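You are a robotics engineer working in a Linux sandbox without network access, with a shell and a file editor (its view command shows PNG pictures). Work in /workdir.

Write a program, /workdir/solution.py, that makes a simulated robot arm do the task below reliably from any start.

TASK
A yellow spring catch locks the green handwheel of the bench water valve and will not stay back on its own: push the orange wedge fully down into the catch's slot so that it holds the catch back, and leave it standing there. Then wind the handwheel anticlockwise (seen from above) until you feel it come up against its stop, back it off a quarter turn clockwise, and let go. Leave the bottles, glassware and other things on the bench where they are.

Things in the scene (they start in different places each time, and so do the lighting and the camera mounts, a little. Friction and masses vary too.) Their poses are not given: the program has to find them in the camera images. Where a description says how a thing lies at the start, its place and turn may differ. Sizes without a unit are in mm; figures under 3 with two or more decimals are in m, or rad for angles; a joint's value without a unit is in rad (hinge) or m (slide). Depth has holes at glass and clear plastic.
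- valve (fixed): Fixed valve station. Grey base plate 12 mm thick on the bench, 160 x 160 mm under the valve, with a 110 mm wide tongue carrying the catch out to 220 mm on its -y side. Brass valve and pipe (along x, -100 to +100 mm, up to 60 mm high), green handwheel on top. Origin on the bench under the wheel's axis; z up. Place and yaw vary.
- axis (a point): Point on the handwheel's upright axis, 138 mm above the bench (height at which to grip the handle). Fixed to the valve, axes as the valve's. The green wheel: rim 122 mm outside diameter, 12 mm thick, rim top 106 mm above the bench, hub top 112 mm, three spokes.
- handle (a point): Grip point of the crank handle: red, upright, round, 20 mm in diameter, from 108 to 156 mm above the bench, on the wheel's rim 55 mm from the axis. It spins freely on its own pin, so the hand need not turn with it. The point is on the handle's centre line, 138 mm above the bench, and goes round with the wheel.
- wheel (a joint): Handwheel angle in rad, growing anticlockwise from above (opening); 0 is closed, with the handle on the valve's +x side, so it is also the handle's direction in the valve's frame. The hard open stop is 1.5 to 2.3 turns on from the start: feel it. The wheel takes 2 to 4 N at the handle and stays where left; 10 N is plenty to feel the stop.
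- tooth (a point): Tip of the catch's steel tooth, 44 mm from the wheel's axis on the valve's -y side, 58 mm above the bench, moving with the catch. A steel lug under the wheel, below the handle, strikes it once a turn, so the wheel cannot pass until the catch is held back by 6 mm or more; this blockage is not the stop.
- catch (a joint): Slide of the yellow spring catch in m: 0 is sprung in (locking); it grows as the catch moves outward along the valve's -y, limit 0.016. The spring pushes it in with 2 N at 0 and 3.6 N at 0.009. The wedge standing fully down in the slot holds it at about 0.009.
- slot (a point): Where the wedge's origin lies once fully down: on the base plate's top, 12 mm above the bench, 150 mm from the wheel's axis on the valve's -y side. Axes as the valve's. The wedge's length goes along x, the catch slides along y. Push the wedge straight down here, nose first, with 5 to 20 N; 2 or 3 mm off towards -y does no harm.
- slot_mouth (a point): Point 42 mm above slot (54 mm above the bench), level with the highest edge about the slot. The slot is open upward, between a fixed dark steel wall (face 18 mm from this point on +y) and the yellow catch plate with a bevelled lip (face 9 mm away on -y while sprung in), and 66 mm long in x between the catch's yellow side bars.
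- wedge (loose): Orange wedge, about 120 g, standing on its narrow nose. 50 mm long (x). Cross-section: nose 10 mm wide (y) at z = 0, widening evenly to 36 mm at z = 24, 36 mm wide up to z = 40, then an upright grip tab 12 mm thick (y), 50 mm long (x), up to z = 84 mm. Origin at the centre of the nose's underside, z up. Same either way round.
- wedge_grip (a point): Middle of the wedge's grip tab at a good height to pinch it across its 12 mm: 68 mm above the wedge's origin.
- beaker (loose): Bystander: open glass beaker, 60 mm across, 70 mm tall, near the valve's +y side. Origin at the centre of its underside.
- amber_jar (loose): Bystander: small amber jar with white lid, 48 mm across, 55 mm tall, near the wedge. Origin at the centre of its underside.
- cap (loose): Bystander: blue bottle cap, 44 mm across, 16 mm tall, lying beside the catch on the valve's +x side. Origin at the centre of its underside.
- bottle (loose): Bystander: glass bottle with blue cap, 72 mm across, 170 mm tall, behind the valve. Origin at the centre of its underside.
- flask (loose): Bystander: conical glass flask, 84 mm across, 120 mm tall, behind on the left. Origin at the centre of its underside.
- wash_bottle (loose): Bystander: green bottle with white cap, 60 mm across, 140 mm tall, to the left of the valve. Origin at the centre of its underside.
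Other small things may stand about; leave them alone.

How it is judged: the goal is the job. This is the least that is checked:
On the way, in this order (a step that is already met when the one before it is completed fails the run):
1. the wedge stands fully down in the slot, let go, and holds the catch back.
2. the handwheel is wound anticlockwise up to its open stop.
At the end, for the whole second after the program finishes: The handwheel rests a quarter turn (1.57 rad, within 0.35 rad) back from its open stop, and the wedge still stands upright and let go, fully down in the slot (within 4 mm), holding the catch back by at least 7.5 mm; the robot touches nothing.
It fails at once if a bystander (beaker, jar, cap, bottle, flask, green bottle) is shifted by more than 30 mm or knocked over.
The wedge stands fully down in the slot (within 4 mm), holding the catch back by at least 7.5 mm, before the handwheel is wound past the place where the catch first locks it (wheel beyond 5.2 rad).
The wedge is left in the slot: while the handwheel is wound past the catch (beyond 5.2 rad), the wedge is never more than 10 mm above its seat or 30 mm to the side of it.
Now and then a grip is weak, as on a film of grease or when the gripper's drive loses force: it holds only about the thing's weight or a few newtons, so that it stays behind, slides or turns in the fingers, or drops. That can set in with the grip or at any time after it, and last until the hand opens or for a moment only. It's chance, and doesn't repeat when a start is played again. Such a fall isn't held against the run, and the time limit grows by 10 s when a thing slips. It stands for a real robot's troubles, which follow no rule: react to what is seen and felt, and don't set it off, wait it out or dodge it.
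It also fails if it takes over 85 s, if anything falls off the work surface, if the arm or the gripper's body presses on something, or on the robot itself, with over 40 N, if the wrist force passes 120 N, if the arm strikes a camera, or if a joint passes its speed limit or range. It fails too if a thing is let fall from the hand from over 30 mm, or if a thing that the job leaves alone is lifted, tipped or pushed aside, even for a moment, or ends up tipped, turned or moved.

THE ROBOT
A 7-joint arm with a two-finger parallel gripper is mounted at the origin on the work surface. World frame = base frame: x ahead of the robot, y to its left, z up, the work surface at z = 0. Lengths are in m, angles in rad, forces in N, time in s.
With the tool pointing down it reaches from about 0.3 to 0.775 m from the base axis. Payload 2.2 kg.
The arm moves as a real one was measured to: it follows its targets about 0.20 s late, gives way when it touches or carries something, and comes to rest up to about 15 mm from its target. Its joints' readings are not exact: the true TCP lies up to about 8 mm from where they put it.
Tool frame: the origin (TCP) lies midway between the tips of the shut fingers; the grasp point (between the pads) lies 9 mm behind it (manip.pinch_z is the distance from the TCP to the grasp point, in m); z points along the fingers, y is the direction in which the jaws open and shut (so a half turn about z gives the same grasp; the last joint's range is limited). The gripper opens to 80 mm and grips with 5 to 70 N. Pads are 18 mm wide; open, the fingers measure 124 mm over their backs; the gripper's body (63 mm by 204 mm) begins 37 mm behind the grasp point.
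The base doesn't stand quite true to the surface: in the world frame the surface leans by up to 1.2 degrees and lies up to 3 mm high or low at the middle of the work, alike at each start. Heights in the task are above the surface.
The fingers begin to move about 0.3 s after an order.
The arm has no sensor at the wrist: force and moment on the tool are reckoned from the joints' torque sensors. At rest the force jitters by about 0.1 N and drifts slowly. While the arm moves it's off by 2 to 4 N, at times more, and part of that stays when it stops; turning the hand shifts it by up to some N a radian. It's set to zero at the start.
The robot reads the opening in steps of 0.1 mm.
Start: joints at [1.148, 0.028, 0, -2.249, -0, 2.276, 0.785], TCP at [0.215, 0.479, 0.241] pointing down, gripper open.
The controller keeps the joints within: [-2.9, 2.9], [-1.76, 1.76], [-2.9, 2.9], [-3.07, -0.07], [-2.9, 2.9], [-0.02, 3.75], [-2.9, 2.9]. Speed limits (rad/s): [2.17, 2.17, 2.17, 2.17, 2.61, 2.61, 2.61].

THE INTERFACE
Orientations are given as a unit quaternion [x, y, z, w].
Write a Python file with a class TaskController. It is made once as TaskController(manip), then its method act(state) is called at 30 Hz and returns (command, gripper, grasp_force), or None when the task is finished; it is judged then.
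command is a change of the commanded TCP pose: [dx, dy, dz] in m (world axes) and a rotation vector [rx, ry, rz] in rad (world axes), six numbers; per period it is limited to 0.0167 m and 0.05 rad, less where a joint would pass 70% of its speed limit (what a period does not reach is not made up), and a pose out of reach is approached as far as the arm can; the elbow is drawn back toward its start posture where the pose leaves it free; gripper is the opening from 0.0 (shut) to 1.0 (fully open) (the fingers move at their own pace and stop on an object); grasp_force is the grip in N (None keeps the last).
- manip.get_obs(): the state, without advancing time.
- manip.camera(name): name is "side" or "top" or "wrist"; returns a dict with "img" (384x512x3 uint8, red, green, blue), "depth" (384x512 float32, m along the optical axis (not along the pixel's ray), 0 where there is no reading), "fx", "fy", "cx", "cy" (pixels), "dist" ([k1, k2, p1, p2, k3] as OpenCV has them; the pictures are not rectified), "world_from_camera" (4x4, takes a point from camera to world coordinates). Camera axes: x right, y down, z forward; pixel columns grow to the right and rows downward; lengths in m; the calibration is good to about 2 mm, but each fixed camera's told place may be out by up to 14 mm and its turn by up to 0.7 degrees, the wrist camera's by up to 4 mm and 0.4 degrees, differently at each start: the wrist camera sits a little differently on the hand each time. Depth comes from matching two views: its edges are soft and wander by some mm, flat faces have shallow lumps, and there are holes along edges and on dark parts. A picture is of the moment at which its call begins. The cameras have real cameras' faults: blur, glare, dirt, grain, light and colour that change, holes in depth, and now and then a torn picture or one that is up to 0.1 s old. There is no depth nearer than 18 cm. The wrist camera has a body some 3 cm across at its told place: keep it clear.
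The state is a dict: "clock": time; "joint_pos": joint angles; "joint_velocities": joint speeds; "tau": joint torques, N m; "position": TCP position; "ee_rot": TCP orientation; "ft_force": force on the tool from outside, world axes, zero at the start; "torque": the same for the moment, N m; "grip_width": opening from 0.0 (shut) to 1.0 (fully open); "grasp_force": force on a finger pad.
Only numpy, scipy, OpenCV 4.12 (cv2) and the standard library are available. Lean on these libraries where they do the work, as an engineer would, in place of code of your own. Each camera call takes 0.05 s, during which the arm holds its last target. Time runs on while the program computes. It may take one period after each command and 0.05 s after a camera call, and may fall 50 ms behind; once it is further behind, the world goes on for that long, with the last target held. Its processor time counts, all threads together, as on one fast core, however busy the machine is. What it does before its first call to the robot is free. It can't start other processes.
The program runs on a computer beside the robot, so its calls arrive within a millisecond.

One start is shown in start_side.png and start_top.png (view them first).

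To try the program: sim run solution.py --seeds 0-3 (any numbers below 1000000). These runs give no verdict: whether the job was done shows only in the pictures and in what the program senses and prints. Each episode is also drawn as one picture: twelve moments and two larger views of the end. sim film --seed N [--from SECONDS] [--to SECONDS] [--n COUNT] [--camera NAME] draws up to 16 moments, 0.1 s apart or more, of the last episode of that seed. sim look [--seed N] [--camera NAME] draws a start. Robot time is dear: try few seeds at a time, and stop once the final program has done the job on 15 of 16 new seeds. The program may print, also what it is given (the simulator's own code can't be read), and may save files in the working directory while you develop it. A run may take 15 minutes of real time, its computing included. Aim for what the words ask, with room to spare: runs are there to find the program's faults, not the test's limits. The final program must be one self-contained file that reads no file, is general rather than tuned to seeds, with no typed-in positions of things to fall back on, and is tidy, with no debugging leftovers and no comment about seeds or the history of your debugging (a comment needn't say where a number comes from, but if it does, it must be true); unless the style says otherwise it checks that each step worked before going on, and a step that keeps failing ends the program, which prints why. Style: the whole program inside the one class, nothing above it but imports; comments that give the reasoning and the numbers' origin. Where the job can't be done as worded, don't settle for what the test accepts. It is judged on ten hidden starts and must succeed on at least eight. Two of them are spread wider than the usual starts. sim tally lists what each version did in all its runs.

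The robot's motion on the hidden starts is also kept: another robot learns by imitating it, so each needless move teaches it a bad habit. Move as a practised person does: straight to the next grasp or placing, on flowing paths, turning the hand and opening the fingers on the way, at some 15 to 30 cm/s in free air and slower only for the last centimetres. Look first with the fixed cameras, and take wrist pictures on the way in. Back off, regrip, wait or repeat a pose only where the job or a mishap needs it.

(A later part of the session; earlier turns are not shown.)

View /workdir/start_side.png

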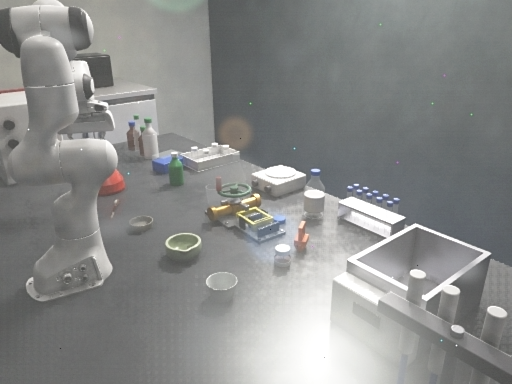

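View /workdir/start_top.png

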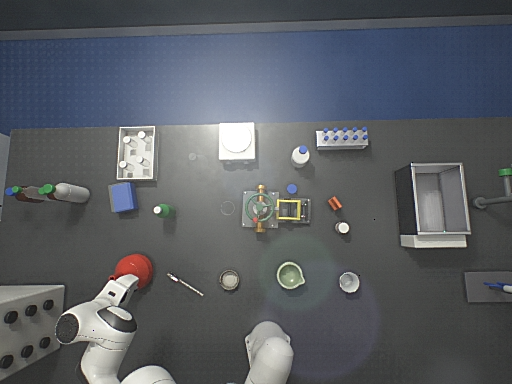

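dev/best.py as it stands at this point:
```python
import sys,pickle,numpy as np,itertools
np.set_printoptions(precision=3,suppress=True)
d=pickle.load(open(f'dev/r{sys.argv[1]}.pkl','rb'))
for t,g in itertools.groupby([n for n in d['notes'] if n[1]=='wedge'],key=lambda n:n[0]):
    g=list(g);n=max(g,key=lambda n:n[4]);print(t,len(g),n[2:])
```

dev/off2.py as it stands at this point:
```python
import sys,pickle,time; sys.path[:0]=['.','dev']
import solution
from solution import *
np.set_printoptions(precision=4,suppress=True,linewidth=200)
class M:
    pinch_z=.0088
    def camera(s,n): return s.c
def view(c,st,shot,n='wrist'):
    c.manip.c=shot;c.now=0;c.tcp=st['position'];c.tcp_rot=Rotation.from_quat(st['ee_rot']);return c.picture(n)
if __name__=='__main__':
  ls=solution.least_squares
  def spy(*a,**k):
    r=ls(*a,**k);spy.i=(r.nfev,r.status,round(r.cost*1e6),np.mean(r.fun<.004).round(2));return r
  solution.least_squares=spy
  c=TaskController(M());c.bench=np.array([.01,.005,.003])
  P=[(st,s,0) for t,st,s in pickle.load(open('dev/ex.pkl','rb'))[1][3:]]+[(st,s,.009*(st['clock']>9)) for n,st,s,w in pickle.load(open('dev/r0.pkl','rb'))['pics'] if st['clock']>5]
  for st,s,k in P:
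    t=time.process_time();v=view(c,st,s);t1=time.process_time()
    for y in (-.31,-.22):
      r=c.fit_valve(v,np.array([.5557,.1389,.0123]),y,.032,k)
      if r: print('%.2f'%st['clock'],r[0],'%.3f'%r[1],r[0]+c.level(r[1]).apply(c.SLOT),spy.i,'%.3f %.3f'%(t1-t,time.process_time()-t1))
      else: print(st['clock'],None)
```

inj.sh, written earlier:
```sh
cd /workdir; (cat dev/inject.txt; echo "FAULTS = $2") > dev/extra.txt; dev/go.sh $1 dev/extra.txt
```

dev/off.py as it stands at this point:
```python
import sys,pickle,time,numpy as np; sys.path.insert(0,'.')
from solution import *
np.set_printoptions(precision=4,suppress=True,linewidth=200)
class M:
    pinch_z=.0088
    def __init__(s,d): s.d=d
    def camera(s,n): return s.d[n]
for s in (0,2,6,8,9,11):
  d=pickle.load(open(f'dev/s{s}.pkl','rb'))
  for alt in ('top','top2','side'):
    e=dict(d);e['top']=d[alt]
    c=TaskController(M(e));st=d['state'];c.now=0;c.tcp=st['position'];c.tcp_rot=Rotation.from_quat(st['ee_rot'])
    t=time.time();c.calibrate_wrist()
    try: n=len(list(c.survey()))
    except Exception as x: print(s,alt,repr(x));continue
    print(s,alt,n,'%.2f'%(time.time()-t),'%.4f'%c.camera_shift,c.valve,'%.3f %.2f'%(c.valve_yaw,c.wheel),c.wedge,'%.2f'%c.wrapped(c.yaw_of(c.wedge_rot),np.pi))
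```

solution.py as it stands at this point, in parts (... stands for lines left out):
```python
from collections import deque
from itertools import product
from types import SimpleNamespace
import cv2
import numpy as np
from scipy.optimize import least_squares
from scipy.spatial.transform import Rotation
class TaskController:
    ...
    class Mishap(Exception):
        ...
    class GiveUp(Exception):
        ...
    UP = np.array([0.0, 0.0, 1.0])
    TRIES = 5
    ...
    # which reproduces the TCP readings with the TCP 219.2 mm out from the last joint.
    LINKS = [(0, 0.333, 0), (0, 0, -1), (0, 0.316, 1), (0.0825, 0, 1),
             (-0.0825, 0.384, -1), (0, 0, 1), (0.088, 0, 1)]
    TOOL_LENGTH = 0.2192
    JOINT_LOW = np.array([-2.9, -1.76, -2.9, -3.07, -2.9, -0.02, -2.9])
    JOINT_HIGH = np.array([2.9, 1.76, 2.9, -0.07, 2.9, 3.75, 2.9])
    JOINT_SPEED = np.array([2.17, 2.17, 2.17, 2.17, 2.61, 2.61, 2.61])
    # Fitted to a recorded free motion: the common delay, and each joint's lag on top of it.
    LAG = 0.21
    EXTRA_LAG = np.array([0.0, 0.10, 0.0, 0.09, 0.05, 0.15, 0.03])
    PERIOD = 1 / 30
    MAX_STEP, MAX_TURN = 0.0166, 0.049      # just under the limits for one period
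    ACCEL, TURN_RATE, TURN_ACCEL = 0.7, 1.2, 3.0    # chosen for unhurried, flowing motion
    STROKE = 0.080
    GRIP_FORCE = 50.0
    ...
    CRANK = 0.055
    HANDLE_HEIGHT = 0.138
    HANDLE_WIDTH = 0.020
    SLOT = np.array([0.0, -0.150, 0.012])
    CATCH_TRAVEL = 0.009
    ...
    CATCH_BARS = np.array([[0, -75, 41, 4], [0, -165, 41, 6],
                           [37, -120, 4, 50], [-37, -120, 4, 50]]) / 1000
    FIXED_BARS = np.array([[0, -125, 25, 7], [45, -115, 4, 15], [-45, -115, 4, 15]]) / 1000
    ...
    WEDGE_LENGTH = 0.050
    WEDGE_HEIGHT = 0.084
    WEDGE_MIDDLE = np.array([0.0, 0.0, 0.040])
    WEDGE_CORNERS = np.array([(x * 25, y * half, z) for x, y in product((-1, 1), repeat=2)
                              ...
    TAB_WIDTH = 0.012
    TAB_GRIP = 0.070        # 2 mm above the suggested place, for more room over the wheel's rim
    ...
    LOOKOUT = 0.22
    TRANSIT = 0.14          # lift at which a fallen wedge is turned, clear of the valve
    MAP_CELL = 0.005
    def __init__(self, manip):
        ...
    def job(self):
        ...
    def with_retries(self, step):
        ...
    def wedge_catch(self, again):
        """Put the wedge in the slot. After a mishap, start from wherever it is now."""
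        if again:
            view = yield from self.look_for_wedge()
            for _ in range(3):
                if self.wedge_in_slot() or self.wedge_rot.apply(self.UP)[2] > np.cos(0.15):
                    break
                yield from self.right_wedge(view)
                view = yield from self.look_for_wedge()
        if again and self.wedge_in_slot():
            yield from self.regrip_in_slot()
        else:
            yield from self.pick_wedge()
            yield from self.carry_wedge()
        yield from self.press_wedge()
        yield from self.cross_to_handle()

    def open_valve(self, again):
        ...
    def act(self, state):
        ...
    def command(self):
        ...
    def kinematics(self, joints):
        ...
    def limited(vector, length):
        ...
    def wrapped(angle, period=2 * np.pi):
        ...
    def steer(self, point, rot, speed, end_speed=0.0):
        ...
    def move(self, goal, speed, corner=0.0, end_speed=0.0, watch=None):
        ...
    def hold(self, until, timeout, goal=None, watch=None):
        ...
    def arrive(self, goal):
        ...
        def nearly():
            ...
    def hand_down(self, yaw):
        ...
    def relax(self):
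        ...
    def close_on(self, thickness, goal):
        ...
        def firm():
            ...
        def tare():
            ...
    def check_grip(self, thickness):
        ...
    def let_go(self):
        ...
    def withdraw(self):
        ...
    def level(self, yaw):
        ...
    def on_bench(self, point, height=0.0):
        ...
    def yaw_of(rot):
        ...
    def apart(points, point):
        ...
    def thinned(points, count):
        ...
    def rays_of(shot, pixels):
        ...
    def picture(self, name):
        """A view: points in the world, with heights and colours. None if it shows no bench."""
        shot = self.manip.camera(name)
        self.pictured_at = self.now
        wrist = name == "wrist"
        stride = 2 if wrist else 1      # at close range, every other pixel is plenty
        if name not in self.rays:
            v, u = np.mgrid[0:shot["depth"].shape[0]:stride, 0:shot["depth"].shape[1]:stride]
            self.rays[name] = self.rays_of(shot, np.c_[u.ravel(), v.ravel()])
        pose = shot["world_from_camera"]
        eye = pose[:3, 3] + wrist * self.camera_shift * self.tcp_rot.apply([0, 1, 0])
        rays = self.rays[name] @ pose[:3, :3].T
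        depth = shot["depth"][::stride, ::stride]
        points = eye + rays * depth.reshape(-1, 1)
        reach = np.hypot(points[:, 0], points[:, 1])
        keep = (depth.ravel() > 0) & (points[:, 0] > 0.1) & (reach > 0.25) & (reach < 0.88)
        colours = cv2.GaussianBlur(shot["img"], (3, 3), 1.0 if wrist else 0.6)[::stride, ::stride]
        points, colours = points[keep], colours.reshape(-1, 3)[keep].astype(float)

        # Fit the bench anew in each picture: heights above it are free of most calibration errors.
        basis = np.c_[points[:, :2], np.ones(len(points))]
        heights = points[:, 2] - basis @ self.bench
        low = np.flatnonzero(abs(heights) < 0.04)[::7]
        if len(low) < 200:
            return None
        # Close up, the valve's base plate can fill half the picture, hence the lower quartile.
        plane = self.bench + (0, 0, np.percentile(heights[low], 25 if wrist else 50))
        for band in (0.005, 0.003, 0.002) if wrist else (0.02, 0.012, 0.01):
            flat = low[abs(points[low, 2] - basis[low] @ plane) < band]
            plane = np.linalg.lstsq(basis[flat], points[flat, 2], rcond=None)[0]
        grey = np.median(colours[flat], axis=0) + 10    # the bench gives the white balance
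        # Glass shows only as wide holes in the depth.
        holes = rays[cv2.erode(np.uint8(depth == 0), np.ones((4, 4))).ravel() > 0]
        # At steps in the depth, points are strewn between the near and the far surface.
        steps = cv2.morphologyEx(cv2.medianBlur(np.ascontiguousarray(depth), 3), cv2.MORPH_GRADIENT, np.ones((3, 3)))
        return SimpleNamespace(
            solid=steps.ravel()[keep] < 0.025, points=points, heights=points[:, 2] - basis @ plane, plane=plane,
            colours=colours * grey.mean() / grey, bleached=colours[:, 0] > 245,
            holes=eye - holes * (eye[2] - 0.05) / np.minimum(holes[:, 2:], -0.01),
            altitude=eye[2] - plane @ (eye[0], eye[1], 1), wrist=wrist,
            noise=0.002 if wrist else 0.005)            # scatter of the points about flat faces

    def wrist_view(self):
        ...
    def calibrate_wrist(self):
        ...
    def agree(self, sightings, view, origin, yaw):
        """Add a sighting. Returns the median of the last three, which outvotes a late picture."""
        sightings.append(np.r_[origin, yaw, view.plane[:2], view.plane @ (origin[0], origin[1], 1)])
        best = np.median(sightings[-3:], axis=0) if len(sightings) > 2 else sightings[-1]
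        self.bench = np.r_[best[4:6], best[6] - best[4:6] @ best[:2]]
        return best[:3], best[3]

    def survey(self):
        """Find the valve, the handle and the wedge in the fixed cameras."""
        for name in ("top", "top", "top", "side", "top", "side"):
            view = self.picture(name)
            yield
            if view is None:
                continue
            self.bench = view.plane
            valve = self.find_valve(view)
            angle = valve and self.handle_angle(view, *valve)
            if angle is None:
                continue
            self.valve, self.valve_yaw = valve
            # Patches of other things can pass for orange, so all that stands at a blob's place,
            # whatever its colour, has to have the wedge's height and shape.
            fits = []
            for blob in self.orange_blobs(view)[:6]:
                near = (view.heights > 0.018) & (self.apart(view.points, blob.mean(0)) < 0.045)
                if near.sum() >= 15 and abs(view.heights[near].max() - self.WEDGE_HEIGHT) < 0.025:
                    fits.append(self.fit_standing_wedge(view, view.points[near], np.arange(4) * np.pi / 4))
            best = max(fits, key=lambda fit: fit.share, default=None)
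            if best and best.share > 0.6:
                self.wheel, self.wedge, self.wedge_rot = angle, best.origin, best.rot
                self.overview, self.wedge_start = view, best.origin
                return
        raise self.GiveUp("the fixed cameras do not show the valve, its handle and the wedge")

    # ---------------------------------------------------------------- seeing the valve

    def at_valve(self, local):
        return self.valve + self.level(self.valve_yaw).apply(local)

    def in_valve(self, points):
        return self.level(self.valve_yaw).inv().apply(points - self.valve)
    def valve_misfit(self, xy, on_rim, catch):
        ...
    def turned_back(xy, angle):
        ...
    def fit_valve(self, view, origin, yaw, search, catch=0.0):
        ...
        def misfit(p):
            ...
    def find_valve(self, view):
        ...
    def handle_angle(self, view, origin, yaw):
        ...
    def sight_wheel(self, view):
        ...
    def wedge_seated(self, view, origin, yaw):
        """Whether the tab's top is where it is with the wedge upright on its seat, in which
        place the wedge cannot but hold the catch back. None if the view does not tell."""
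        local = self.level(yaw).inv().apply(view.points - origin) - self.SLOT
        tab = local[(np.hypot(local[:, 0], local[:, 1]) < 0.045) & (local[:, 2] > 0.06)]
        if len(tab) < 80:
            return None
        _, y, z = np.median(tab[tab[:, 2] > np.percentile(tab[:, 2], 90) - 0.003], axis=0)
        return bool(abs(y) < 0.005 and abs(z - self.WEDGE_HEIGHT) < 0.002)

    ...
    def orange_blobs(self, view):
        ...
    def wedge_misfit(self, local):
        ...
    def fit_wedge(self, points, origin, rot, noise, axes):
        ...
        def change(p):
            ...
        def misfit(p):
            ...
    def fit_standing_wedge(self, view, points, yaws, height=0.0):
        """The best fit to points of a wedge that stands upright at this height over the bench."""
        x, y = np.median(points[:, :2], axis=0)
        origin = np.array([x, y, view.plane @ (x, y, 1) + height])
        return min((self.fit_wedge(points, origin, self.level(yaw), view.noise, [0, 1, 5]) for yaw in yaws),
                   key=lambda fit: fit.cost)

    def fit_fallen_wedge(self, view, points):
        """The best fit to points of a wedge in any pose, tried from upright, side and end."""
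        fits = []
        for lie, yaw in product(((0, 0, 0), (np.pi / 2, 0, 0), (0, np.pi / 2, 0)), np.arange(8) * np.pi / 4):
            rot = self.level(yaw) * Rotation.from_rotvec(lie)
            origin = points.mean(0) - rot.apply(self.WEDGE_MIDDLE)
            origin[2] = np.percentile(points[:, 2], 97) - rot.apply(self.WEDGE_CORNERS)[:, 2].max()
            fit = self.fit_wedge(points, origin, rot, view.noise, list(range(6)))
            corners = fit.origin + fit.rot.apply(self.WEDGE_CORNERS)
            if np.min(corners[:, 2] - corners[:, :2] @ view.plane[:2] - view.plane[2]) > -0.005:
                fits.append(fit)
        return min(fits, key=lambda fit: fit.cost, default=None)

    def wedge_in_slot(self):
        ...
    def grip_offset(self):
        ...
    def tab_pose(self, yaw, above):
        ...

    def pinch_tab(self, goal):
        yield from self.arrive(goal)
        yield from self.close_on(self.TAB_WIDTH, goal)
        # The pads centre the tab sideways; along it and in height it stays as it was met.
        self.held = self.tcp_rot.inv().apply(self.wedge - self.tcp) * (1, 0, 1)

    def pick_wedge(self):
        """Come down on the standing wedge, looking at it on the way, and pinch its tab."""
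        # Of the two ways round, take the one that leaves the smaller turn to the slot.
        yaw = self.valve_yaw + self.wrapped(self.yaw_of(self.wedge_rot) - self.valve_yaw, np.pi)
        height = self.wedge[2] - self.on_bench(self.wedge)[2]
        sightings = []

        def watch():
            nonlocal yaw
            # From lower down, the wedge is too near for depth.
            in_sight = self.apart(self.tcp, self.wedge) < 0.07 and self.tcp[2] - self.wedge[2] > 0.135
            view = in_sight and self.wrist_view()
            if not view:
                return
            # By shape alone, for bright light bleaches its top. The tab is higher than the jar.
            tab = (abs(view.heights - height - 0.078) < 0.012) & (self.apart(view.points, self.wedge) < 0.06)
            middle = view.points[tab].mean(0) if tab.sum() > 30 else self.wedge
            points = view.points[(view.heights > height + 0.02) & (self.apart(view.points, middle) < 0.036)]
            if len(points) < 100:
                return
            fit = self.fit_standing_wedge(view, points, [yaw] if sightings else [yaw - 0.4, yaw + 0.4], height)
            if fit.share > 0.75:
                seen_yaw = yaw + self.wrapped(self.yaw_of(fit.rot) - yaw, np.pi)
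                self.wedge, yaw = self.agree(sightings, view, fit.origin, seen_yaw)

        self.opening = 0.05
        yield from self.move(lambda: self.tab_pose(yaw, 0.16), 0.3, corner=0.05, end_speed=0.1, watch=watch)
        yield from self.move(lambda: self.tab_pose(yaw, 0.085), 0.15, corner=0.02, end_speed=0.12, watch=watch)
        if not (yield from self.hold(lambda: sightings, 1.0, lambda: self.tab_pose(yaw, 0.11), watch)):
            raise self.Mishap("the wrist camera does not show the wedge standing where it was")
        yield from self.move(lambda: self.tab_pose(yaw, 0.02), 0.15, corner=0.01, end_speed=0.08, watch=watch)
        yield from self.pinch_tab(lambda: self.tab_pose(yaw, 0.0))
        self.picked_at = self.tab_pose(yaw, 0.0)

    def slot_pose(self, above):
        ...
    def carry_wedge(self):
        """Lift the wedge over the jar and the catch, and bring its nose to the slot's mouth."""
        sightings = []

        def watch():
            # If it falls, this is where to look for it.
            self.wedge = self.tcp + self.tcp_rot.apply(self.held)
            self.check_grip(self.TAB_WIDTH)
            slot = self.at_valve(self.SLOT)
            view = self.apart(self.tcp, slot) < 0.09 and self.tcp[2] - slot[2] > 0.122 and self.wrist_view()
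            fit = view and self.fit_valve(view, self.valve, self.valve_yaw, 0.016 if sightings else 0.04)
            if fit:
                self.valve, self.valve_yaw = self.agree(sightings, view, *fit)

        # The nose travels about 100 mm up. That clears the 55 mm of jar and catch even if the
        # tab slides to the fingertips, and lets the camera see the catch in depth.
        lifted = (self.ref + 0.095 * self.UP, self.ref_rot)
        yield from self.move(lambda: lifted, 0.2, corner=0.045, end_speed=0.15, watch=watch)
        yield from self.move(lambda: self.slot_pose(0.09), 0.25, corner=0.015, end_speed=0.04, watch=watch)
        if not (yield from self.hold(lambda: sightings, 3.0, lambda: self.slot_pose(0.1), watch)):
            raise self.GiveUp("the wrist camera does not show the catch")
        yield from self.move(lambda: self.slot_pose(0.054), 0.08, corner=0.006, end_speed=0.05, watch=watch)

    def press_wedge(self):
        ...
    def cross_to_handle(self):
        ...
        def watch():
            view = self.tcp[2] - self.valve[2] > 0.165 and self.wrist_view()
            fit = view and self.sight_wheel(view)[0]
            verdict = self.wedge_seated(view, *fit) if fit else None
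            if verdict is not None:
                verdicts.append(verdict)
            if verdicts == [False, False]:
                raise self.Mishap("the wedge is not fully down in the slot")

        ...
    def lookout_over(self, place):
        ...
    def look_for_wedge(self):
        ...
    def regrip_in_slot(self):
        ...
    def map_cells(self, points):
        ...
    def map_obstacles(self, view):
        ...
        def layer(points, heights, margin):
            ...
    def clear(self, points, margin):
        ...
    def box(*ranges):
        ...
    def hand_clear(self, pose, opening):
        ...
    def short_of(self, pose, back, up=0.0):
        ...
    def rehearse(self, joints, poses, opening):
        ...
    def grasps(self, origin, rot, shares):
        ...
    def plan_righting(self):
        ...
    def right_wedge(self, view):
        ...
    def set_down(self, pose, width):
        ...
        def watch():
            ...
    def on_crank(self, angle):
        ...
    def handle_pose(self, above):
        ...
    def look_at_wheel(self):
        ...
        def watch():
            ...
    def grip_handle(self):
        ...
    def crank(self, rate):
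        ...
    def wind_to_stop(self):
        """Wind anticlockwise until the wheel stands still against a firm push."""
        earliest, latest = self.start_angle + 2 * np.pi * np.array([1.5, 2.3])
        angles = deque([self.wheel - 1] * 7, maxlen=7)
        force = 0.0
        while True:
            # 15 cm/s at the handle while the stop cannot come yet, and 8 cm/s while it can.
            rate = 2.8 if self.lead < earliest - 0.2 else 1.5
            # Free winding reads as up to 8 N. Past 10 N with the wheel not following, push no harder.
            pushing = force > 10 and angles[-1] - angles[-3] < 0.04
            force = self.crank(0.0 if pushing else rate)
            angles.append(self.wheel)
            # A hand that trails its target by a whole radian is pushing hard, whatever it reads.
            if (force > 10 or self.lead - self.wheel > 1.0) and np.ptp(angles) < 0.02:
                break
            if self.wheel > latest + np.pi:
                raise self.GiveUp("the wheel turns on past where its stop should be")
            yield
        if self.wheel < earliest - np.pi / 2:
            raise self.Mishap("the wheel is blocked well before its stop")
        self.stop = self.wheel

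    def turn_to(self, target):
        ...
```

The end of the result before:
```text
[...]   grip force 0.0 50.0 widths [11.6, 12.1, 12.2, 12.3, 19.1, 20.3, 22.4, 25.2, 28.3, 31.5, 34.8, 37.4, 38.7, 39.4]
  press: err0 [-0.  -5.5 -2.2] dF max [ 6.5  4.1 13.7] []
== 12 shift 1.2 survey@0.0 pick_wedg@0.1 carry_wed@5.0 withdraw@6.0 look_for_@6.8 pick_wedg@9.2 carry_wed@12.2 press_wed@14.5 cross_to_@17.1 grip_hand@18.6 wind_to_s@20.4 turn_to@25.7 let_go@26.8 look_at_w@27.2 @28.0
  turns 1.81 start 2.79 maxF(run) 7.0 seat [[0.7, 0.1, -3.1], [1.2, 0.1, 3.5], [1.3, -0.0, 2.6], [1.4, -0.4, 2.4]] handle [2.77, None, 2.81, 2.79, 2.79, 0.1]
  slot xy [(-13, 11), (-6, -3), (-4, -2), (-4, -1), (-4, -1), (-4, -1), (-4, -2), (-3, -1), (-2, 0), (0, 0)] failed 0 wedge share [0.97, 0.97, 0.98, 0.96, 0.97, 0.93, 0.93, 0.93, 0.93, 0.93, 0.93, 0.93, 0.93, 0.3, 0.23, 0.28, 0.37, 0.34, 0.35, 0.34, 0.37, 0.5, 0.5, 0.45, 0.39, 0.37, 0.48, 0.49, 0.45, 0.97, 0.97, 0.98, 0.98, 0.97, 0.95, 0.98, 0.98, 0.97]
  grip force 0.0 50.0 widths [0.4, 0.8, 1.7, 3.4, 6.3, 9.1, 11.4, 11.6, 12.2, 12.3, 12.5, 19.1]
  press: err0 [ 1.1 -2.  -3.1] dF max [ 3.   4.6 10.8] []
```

```bash
cd /workdir; python3 - <<'E'
s=open('dev/inject.txt').read()
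s=s.replace("            if ph in s._t0 and t <= s.now - s._t0[ph] < t + dur: r =","            if op is None:\n                if ph in s._t0 and not hasattr(s, '_did'): s._did = 1; s.held = s.held + (0.014, 0, 0)\n            elif ph in s._t0 and t <= s.now - s._t0[ph] < t + dur and s.opening == 0: r =")
open('dev/inject.txt','w').write(s)
E
dev/inj.sh 13 "[('press_wedge',0.5,0.0124,3.0)]";  dev/inj.sh 14 "[('carry_wedge',1.25,0.016,0.25)]";  dev/inj.sh 15 "[('carry_wedge',0,None,0)]"; python3 dev/sum.py 13 14 15 | grep '==\|turns'; python3 dev/best.py 13;python3 dev/best.py 14
```

```text
seed 13: ran (28.76 s, 0.16 s of it while the program computed)
  peaks (forces smoothed over 0.04 s; joint_speed as a share of its limit): {'wrist_N': 20.12, 'joint_speed': 0.31}
  printed:
    At 9.9 s: the wedge is not fully down in the slot.
    Done: the stop came after 2.19 turns, and the wheel rests 1.58 rad back from it.
seed 13 drawn, picture: /workdir/pics/film_24_13.png
1 run
seed 14: ran (51.78 s, 0.68 s of it while the program computed)
  peaks (forces smoothed over 0.04 s; joint_speed as a share of its limit): {'wrist_N': 18.59, 'joint_speed': 0.68}
  printed:
    At 6.7 s: the grip is lost: the fingers are 7 mm apart instead of 12 mm.
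    Done: the stop came after 2.12 turns, and the wheel rests 1.54 rad back from it.
seed 14 drawn, picture: /workdir/pics/film_25_14.png
1 run
seed 15: ran (33.77 s, 0.07 s of it while the program computed)
  peaks (forces smoothed over 0.04 s; joint_speed as a share of its limit): {'wrist_N': 20.95, 'joint_speed': 0.34}
  printed:
    At 13.2 s: the wedge's nose met the edge of the slot.
    Done: the stop came after 1.95 turns, and the wheel rests 1.53 rad back from it.
seed 15 drawn, picture: /workdir/pics/film_26_15.png
1 run
== 13 shift -1.0 survey@0.0 pick_wedg@0.1 carry_wed@4.7 press_wed@6.5 cross_to_@9.0 look_for_@9.9 regrip_in@11.2 press_wed@13.5 cross_to_@14.9 grip_hand@16.4 wind_to_s@18.2 turn_to@25.1 let_go@26.2 look_at_w@26.6 @27.4
  turns 2.20 start 0.34 maxF(run) 8.2 seat [[4.7, -11.8, -14.9], [-2.3, 13.8, 2.1], [-0.5, -0.1, -12.2], [-0.6, 0.1, 1.2], [-0.2, 0.0, 1.6], [-0.3, -0.3, 1.4]] handle [0.41, None, None, None, None, 0.35, 0.34, 0.05]
== 14 shift 0.2 survey@0.0 pick_wedg@0.1 carry_wed@4.8 withdraw@6.7 look_for_@7.2 right_wed@9.2 look_for_@18.9 right_wed@20.1 look_for_@29.5 pick_wedg@31.1 carry_wed@33.5 press_wed@35.6 cross_to_@38.1 grip_hand@39.7 wind_to_s@41.5 turn_to@48.0 let_go@49.2 look_at_w@49.6 @50.4
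  turns 2.13 start 0.82 maxF(run) 7.7 seat [[1.0, -0.1, -1.6], [0.5, 0.0, 3.3], [1.0, -0.0, 2.2], [0.8, -0.4, 2.6], [1.0, -0.7, 2.4]] handle [0.87, None, None, None, 0.81, 0.82, 0.08]
== 15 shift 4.6 survey@0.0 pick_wedg@0.1 carry_wed@4.7 press_wed@6.6 look_for_@13.2 pick_wedg@14.3 carry_wed@16.6 press_wed@18.4 cross_to_@20.8 grip_hand@22.5 wind_to_s@24.3 turn_to@30.2 let_go@31.3 look_at_w@31.7 @32.5
  turns 1.96 start 1.83 maxF(run) 6.5 seat [[0.2, -0.3, -5.9], [0.3, -0.2, -1.0], [1.0, -0.3, 0.4], [1.1, -0.6, 0.3], [1.2, -0.9, -1.0]] handle [1.89, None, None, None, 1.85, 1.83, 0.07]
0.1333 4 (array([ 0.438, -0.221,  0.004]), array([-0.136, -0.005,  0.013]), np.float64(0.8952380952380953), 105)
2.6667 2 (array([ 0.434, -0.235,  0.006]), array([-0.148, -0.004,  0.013]), np.float64(0.98), 924)
2.8833 1 (array([ 0.433, -0.237,  0.005]), array([-0.141, -0.017, -0.005]), np.float64(0.9733333333333334), 859)
3.1 1 (array([ 0.432, -0.237,  0.005]), array([-0.163, -0.015, -0.007]), np.float64(0.9766666666666667), 991)
3.3167 1 (array([ 0.431, -0.237,  0.005]), array([-0.165, -0.015, -0.007]), np.float64(0.9733333333333334), 1181)
11.1667 24 (array([ 0.569, -0.121,  0.032]), array([-0.124, -0.021,  0.07 ]), np.float64(0.8366666666666667), 703)
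0.1333 4 (array([ 0.542, -0.192,  0.006]), array([ 1.437, -0.007,  0.004]), np.float64(0.9152542372881356), 118)
2.6833 2 (array([ 0.551, -0.209,  0.005]), array([ 1.382, -0.007,  0.005]), np.float64(0.97), 732)
2.9 1 (array([ 0.551, -0.21 ,  0.005]), array([ 1.381, -0.001, -0.012]), np.float64(0.98), 777)
3.1167 1 (array([ 0.55 , -0.211,  0.005]), array([ 1.399,  0.001, -0.011]), np.float64(0.98), 906)
3.3333 1 (array([ 0.549, -0.21 ,  0.004]), array([ 1.371,  0.001, -0.011]), np.float64(0.9666666666666667), 1176)
9.25 24 (array([ 0.419, -0.111,  0.031]), array([-0.09 ,  1.558, -2.159]), np.float64(0.9133333333333333), 851)
20.15 24 (array([ 0.39 , -0.226,  0.029]), array([-1.104,  1.566,  1.546]), np.float64(0.87), 708)
31.05 24 (array([ 0.347, -0.255,  0.004]), array([ 0.544,  0.001, -0.018]), np.float64(0.9233333333333333), 736)
31.2583 2 (array([ 0.347, -0.255,  0.004]), array([ 0.524, -0.007, -0.009]), np.float64(0.9866666666666667), 668)
31.475 1 (array([ 0.347, -0.254,  0.004]), array([ 0.526, -0.007, -0.008]), np.float64(0.96), 673)
31.6917 1 (array([ 0.347, -0.254,  0.004]), array([ 0.528, -0.006, -0.008]), np.float64(0.98), 913)
31.9083 1 (array([ 0.347, -0.254,  0.004]), array([ 0.523, -0.006, -0.008]), np.float64(0.98), 1095)
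32.125 1 (array([ 0.346, -0.253,  0.004]), array([ 0.529, -0.006, -0.008]), np.float64(0.96), 910)
```

```bash
cd /workdir; python3 - <<'E'
s=open('solution.py').read()
def rep(a,b):
    global s
    assert s.count(a)==1,a
    s=s.replace(a,b)
rep("        if len(tab) < 80:\n","        # From lower down, the camera's near limit could cut a tab that stands proud down to size.\n        if len(tab) < 80 or view.altitude < 0.29:\n")
rep("view = self.tcp[2] - self.valve[2] > 0.165 and","view = self.tcp[2] - self.valve[2] > 0.2 and")
open('solution.py','w').write(s)
E
sim tally; sim film --seed 14 --from 6 --to 34 --n 16
```

View /workdir/pics/film_25_14.png

```text
versions 1-1: 1 runs
version 2, dev/grab.py: 6 runs, on seeds 0,2,6,8-9,11; peak wrist force 0 N, highest fall 0 mm, largest shift of a thing to be left alone 0 mm
version 3, dev/explore.py: 1 runs, on seeds 0; peak wrist force 2 N, highest fall 0 mm, largest shift of a thing to be left alone 0 mm
version 4, dev/logged.py: 1 runs, on seeds 0; peak wrist force 9 N, highest fall 0 mm, largest shift of a thing to be left alone 0 mm
version 5, dev/logged.py: 5 runs, on seeds 0-4; peak wrist force 22 N, highest fall 0 mm, largest shift of a thing to be left alone 0 mm
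version 6, dev/logged.py: 4 runs, on seeds 5-8; peak wrist force 20 N, highest fall 0 mm, largest shift of a thing to be left alone 0 mm
version 7, dev/logged.py: 2 runs, on seeds 9-10; peak wrist force 20 N, highest fall 58 mm, largest shift of a thing to be left alone 0 mm
version 8, dev/logged.py: 1 runs, on seeds 9; peak wrist force 18 N, highest fall 31 mm, largest shift of a thing to be left alone 0 mm
version 9, dev/logged.py: 1 runs, on seeds 11; peak wrist force 19 N, highest fall 0 mm, largest shift of a thing to be left alone 0 mm
version 10, dev/logged.py: 1 runs, on seeds 12; peak wrist force 19 N, highest fall 0 mm, largest shift of a thing to be left alone 0 mm
version 11, dev/logged.py: 1 runs, on seeds 13; peak wrist force 20 N, highest fall 0 mm, largest shift of a thing to be left alone 0 mm
version 12, dev/logged.py: 1 runs, on seeds 14; peak wrist force 19 N, highest fall 38 mm, largest shift of a thing to be left alone 0 mm
version 13, dev/logged.py: 1 runs, on seeds 15; peak wrist force 21 N, highest fall 0 mm, largest shift of a thing to be left alone 0 mm
The program as it stands hasn't run.
picture: /workdir/pics/part_1_14.png
```

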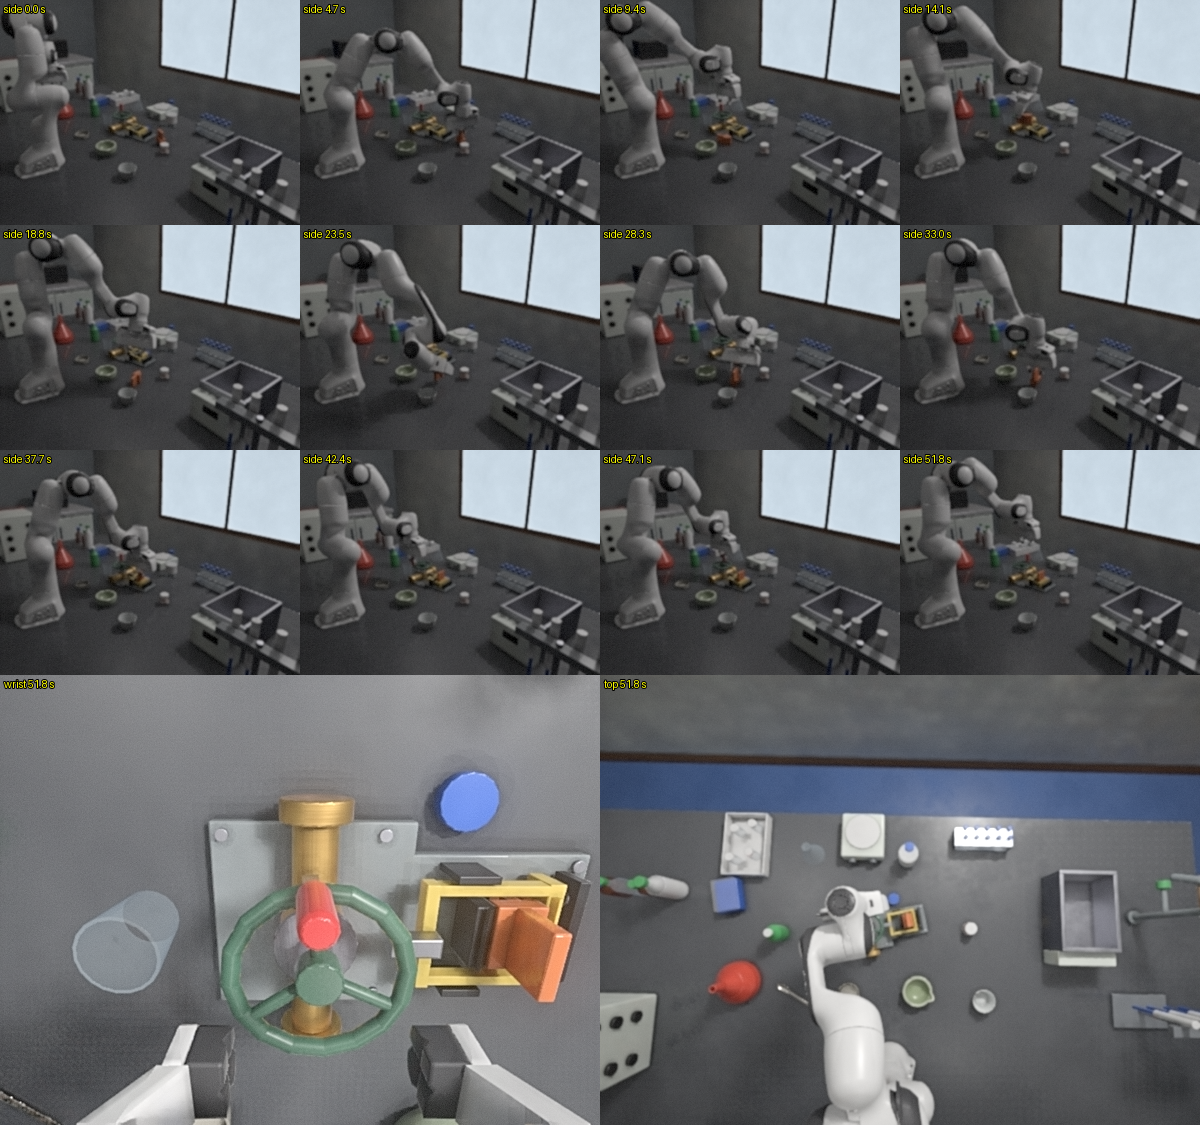

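```bash
cd /workdir; python3 - <<'E'
s=open('solution.py').read()
def rep(a,b):
    global s
    assert s.count(a)==1,a
    s=s.replace(a,b)
def between(a,b,new):
    global s
    i=s.index(a);j=s.index(b,i);s=s[:i]+new+s[j:]
between("    def survey(self):","    # ---------------------------------------------------------------- seeing the valve",'''    def survey(self):
        """Find the valve, the handle and the wedge from above; the side camera helps out in glare."""
        angle = None
        for name in ("top", "top", "top", "side", "top", "side"):
            view = self.picture(name)
            yield
            if view is None:
                continue
            if angle is None:
                self.bench, self.overview = view.plane, view
                valve = self.find_valve(view)
                angle = valve and self.handle_angle(view, *valve)
                if angle is None:
                    continue
                self.valve, self.valve_yaw = valve
            wedge = self.find_wedge(view)
            if wedge:
                self.wheel, self.wedge_rot = angle, wedge.rot
                self.wedge = self.wedge_start = self.on_bench(wedge.origin)
                return
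        raise self.GiveUp("the fixed cameras do not show the valve, its handle and the wedge")

''')
rep("    def fit_fallen_wedge(self",'''    def find_wedge(self, view):
        """Search a whole view for the standing wedge. Patches of other things can pass for orange,
        so all that stands at a blob's place, whatever its colour, must have its height and shape."""
        fits = []
        for blob in self.orange_blobs(view)[:6]:
            near = (view.heights > 0.018) & (self.apart(view.points, blob.mean(0)) < 0.045)
            if near.sum() >= 15 and abs(view.heights[near].max() - self.WEDGE_HEIGHT) < 0.025:
                fits.append(self.fit_standing_wedge(view, view.points[near], np.arange(4) * np.pi / 4))
        return max((fit for fit in fits if fit.share > 0.6), key=lambda fit: fit.share, default=None)

    def fit_fallen_wedge(self''')
rep("yield from self.pick_wedge()","yield from self.pick_wedge(seen_close=again)")
rep("def pick_wedge(self):","def pick_wedge(self, seen_close):")
rep("self.hold(lambda: sightings, 1.0, lambda: self.tab_pose(yaw, 0.11), watch)","self.hold(lambda: sightings or seen_close, 1.0, lambda: self.tab_pose(yaw, 0.11), watch)")
rep("lambda: self.slot_pose(0.1), watch)","lambda: self.slot_pose(0.14), watch)")
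between("        force = 0.0\n        while True:\n            # 15 cm/s","            if self.wheel > latest","""        pushing = False
        while True:
            # 15 cm/s at the handle while the stop cannot come yet, and 8 cm/s while it can.
            rate = 2.8 if self.lead < earliest - 0.2 else 1.5
            force = self.crank(0.0 if pushing else rate)
            angles.append(self.wheel)
            # Free winding was measured to read up to about 8 N. The reading can be several N out,
            # so how far the hand trails its target has a say too: a whole radian is a hard push.
            trail = self.lead - self.wheel
            firm = force > 10 and trail > 0.3 or trail > 1.0
            pushing = firm and angles[-1] - angles[-3] < 0.04       # then push no harder
            if firm and np.ptp(angles) < 0.02:
                break
""")
rep("    # Fitted to a recorded free motion: the common","    # Fitted to a recorded free motion and rounded: the common")
rep("""        steps = cv2.morphologyEx(cv2.medianBlur(np.ascontiguousarray(depth), 3), cv2.MORPH_GRADIENT, np.ones((3, 3)))
        return SimpleNamespace(
            solid=steps.ravel()[keep] < 0.025, points=points, heights=points[:, 2] - basis @ plane, plane=plane,
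""","""        patched = cv2.medianBlur(np.ascontiguousarray(depth), 3)
        solid = cv2.morphologyEx(patched, cv2.MORPH_GRADIENT, np.ones((3, 3))).ravel() < 0.025
        return SimpleNamespace(
            points=points, heights=points[:, 2] - basis @ plane, plane=plane, solid=solid[keep],
""")
rep("""        # Glass shows only as wide holes in the depth.
""","""        # Glass shows only as wide holes in the depth; they are placed as if 5 cm above the bench.
""")
open('solution.py','w').write(s)
E
awk 'length>120' solution.py; python3 -m pyflakes solution.py 2>/dev/null; python3 dev/off.py | grep -v top2
cat > dev/off3.py <<'E'
import sys; sys.path[:0]=['.','dev']
from off2 import *
for s in (0,2,6,8,9,11):
    d=pickle.load(open(f'dev/s{s}.pkl','rb'));c=TaskController(M());c.manip.c=d['top'];c.now=0;c.tcp_rot=Rotation.identity();list(c.survey())
    w=c.find_wedge(view(c,d['state'],d['side'],'side'));print(s,c.wedge,w and (w.origin,w.share))
E
python3 dev/off3.py; sim run solution.py --seeds 100-107
```

```text
0 top 1 0.18 -0.0003 [0.5561 0.1385 0.0123] -0.295 4.13 [ 0.6123 -0.2155  0.0078] -0.98
0 side 1 0.17 -0.0003 [ 0.5404  0.1375 -0.0048] -0.279 4.07 [ 0.6023 -0.2109 -0.0112] -0.91
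2 top 1 0.15 0.0007 [0.5106 0.0541 0.0105] -0.248 2.05 [ 0.5354 -0.2553  0.0066] 0.56
2 side 1 0.18 0.0007 [0.5074 0.0616 0.0122] -0.248 2.10 [ 0.5336 -0.2395  0.0077] 0.59
6 top 1 0.14 -0.0003 [0.5276 0.0601 0.0027] -0.063 0.67 [ 0.5637 -0.4169  0.0021] -0.84
6 side 1 0.17 -0.0003 [0.5382 0.0672 0.0137] -0.089 0.67 [ 0.5713 -0.4082  0.0095] -0.88
8 top 1 0.15 0.0025 [0.4959 0.141  0.0081] 0.172 1.81 [ 0.5487 -0.4071  0.0027] 0.27
8 side 1 0.17 0.0025 [ 0.4949  0.1328 -0.0037] 0.141 1.91 [ 0.545  -0.4117 -0.0066] 0.34
9 top 1 0.16 -0.0006 [0.5817 0.1667 0.0042] 0.169 3.00 [ 0.5846 -0.1343  0.0015] -1.28
9 side 1 0.20 -0.0006 [ 0.5576  0.1753 -0.001 ] 0.143 3.01 [ 0.5595 -0.1209 -0.0067] -1.34
11 top 1 0.14 0.0000 [ 0.4783 -0.0052  0.0047] -0.280 1.12 [ 0.4133 -0.4618  0.0016] -1.30
11 side 1 0.19 0.0000 [ 0.4926 -0.0023  0.0136] -0.280 1.18 [ 0.431  -0.4556  0.0079] -1.35
0 [ 0.6123 -0.2155  0.0078] (array([ 0.6026, -0.2111, -0.0113]), np.float64(0.91))
2 [ 0.5354 -0.2553  0.0066] (array([ 0.5334, -0.2396,  0.0077]), np.float64(0.9439252336448598))
6 [ 0.5637 -0.4169  0.0021] (array([ 0.5708, -0.4086,  0.0093]), np.float64(0.9366666666666666))
8 [ 0.5487 -0.4071  0.0027] (array([ 0.5451, -0.4115, -0.0065]), np.float64(0.9508771929824561))
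9 [ 0.5846 -0.1343  0.0015] (array([ 0.5598, -0.1213, -0.0068]), np.float64(0.9050847457627119))
11 [ 0.4133 -0.4618  0.0016] (array([ 0.4305, -0.4558,  0.0079]), np.float64(0.95))
seed 100: ran (22.37 s)
  peaks (forces smoothed over 0.04 s; joint_speed as a share of its limit): {'wrist_N': 20.8, 'joint_speed': 0.66}
  printed:
    Done: the stop came after 1.79 turns, and the wheel rests 1.53 rad back from it.
seed 101: ran (20.95 s)
  peaks (forces smoothed over 0.04 s; joint_speed as a share of its limit): {'wrist_N': 18.68, 'joint_speed': 0.34}
  printed:
    Done: the stop came after 1.80 turns, and the wheel rests 1.56 rad back from it.
seed 102: ran (23.28 s)
  peaks (forces smoothed over 0.04 s; joint_speed as a share of its limit): {'wrist_N': 19.68, 'joint_speed': 0.47}
  printed:
    Done: the stop came after 2.14 turns, and the wheel rests 1.57 rad back from it.
seed 103: ran (23.7 s)
  peaks (forces smoothed over 0.04 s; joint_speed as a share of its limit): {'wrist_N': 17.65, 'joint_speed': 0.63}
  printed:
    Done: the stop came after 2.11 turns, and the wheel rests 1.56 rad back from it.
seed 104: ran (23.28 s, 0.1 s of it while the program computed)
  peaks (forces smoothed over 0.04 s; joint_speed as a share of its limit): {'wrist_N': 19.94, 'joint_speed': 0.38}
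  printed:
    Done: the stop came after 2.09 turns, and the wheel rests 1.54 rad back from it.
seed 105: ran (22.28 s)
  peaks (forces smoothed over 0.04 s; joint_speed as a share of its limit): {'wrist_N': 21.03, 'joint_speed': 0.64}
  printed:
    Done: the stop came after 1.77 turns, and the wheel rests 1.56 rad back from it.
seed 106: ran (22.91 s, 0.07 s of it while the program computed)
  peaks (forces smoothed over 0.04 s; joint_speed as a share of its limit): {'wrist_N': 19.21, 'joint_speed': 0.51}
  printed:
    Done: the stop came after 1.79 turns, and the wheel rests 1.58 rad back from it.
seed 107: ran (22.22 s)
  peaks (forces smoothed over 0.04 s; joint_speed as a share of its limit): {'wrist_N': 20.29, 'joint_speed': 0.56}
  printed:
    Done: the stop came after 1.68 turns, and the wheel rests 1.56 rad back from it.
seed 100 drawn, picture: /workdir/pics/film_34_100.png
seed 101 drawn, picture: /workdir/pics/film_34_101.png
seed 102 drawn, picture: /workdir/pics/film_34_102.png
seed 103 drawn, picture: /workdir/pics/film_34_103.png
seed 104 drawn, picture: /workdir/pics/film_34_104.png
seed 105 drawn, picture: /workdir/pics/film_34_105.png
seed 106 drawn, picture: /workdir/pics/film_34_106.png
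seed 107 drawn, picture: /workdir/pics/film_34_107.png
8 run
```

```bash
cd /workdir; sim run solution.py --seeds 108-115 | grep -v drawn; sim tally | tail -3; python3 -c "
import cv2,numpy as np,glob
I=[]
for s in range(100,116):
    i=cv2.imread(sorted(glob.glob(f'pics/film_*_{s}.png'))[-1])[675:,:600].copy();cv2.putText(i,str(s),(480,40),0,1.2,(0,0,255),2);I.append(cv2.resize(i,None,fx=.8,fy=.8,interpolation=cv2.INTER_AREA))
cv2.imwrite('dev/a.png',np.vstack([np.hstack(I[k:k+4]) for k in range(0,16,4)]))"
```

View /workdir/dev/a.png

```text
seed 108: ran (22.88 s, 0.07 s of it while the program computed)
  peaks (forces smoothed over 0.04 s; joint_speed as a share of its limit): {'wrist_N': 19.14, 'joint_speed': 0.38}
  printed:
    Done: the stop came after 1.82 turns, and the wheel rests 1.53 rad back from it.
seed 109: ran (23.38 s)
  peaks (forces smoothed over 0.04 s; joint_speed as a share of its limit): {'wrist_N': 18.9, 'joint_speed': 0.42}
  printed:
    Done: the stop came after 2.04 turns, and the wheel rests 1.55 rad back from it.
seed 110: ran (22.58 s)
  peaks (forces smoothed over 0.04 s; joint_speed as a share of its limit): {'wrist_N': 18.62, 'joint_speed': 0.39}
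  printed:
    Done: the stop came after 1.86 turns, and the wheel rests 1.58 rad back from it.
seed 111: ran (23.09 s, 0.07 s of it while the program computed)
  peaks (forces smoothed over 0.04 s; joint_speed as a share of its limit): {'wrist_N': 17.7, 'joint_speed': 0.56}
  printed:
    Done: the stop came after 2.06 turns, and the wheel rests 1.54 rad back from it.
seed 112: ran (23.12 s)
  peaks (forces smoothed over 0.04 s; joint_speed as a share of its limit): {'wrist_N': 19.93, 'joint_speed': 0.43}
  printed:
    Done: the stop came after 1.91 turns, and the wheel rests 1.54 rad back from it.
seed 113: ran (21.93 s)
  peaks (forces smoothed over 0.04 s; joint_speed as a share of its limit): {'wrist_N': 19.23, 'joint_speed': 0.59}
  printed:
    Done: the stop came after 1.90 turns, and the wheel rests 1.58 rad back from it.
seed 114: ran (23.35 s)
  peaks (forces smoothed over 0.04 s; joint_speed as a share of its limit): {'wrist_N': 20.18, 'joint_speed': 0.37}
  printed:
    Done: the stop came after 1.91 turns, and the wheel rests 1.58 rad back from it.
seed 115: ran (24.7 s, 0.05 s of it while the program computed)
  peaks (forces smoothed over 0.04 s; joint_speed as a share of its limit): {'wrist_N': 17.26, 'joint_speed': 0.63}
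  printed:
    Done: the stop came after 2.21 turns, and the wheel rests 1.58 rad back from it.
8 run
version 12, dev/logged.py: 1 runs, on seeds 14; peak wrist force 19 N, highest fall 38 mm, largest shift of a thing to be left alone 0 mm
version 13, dev/logged.py: 1 runs, on seeds 15; peak wrist force 21 N, highest fall 0 mm, largest shift of a thing to be left alone 0 mm
version 14, solution.py as it stands: 16 runs, on seeds 100-115; peak wrist force 21 N, highest fall 0 mm, largest shift of a thing to be left alone 0 mm
```

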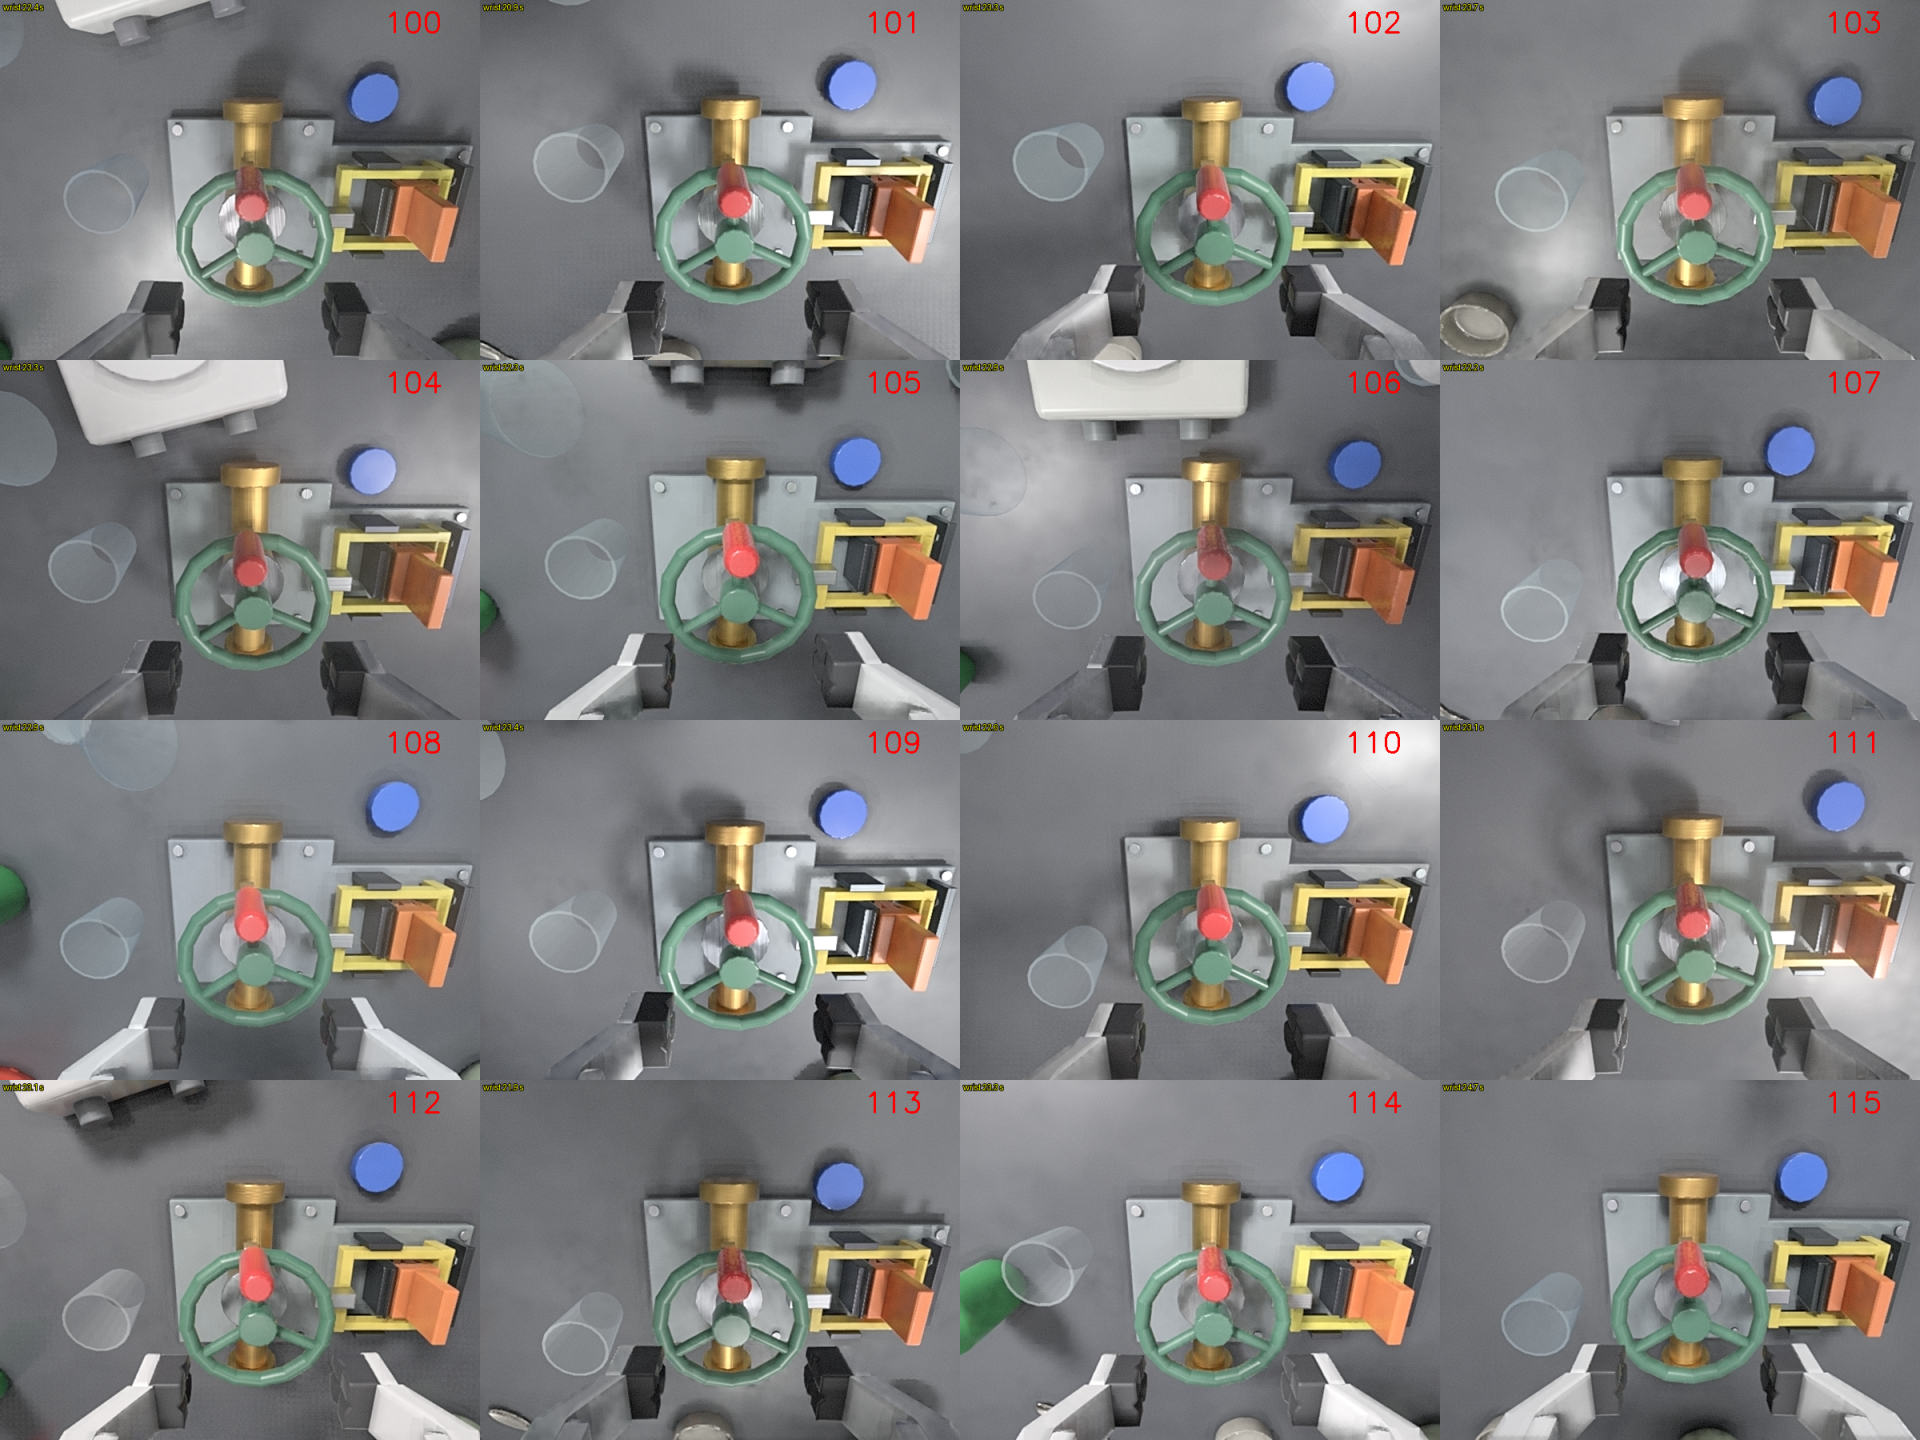

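```bash
cd /workdir; grep -n -i 'seed\|note(\|debug\|pickle\|open(' solution.py; head -11 solution.py; grep -c '^[^ ]' solution.py; wc -l solution.py; rm -rf __pycache__
```

```text
from collections import deque
from itertools import product
from types import SimpleNamespace

import cv2
import numpy as np
from scipy.optimize import least_squares
from scipy.spatial.transform import Rotation


class TaskController:
8
1091 solution.py
```

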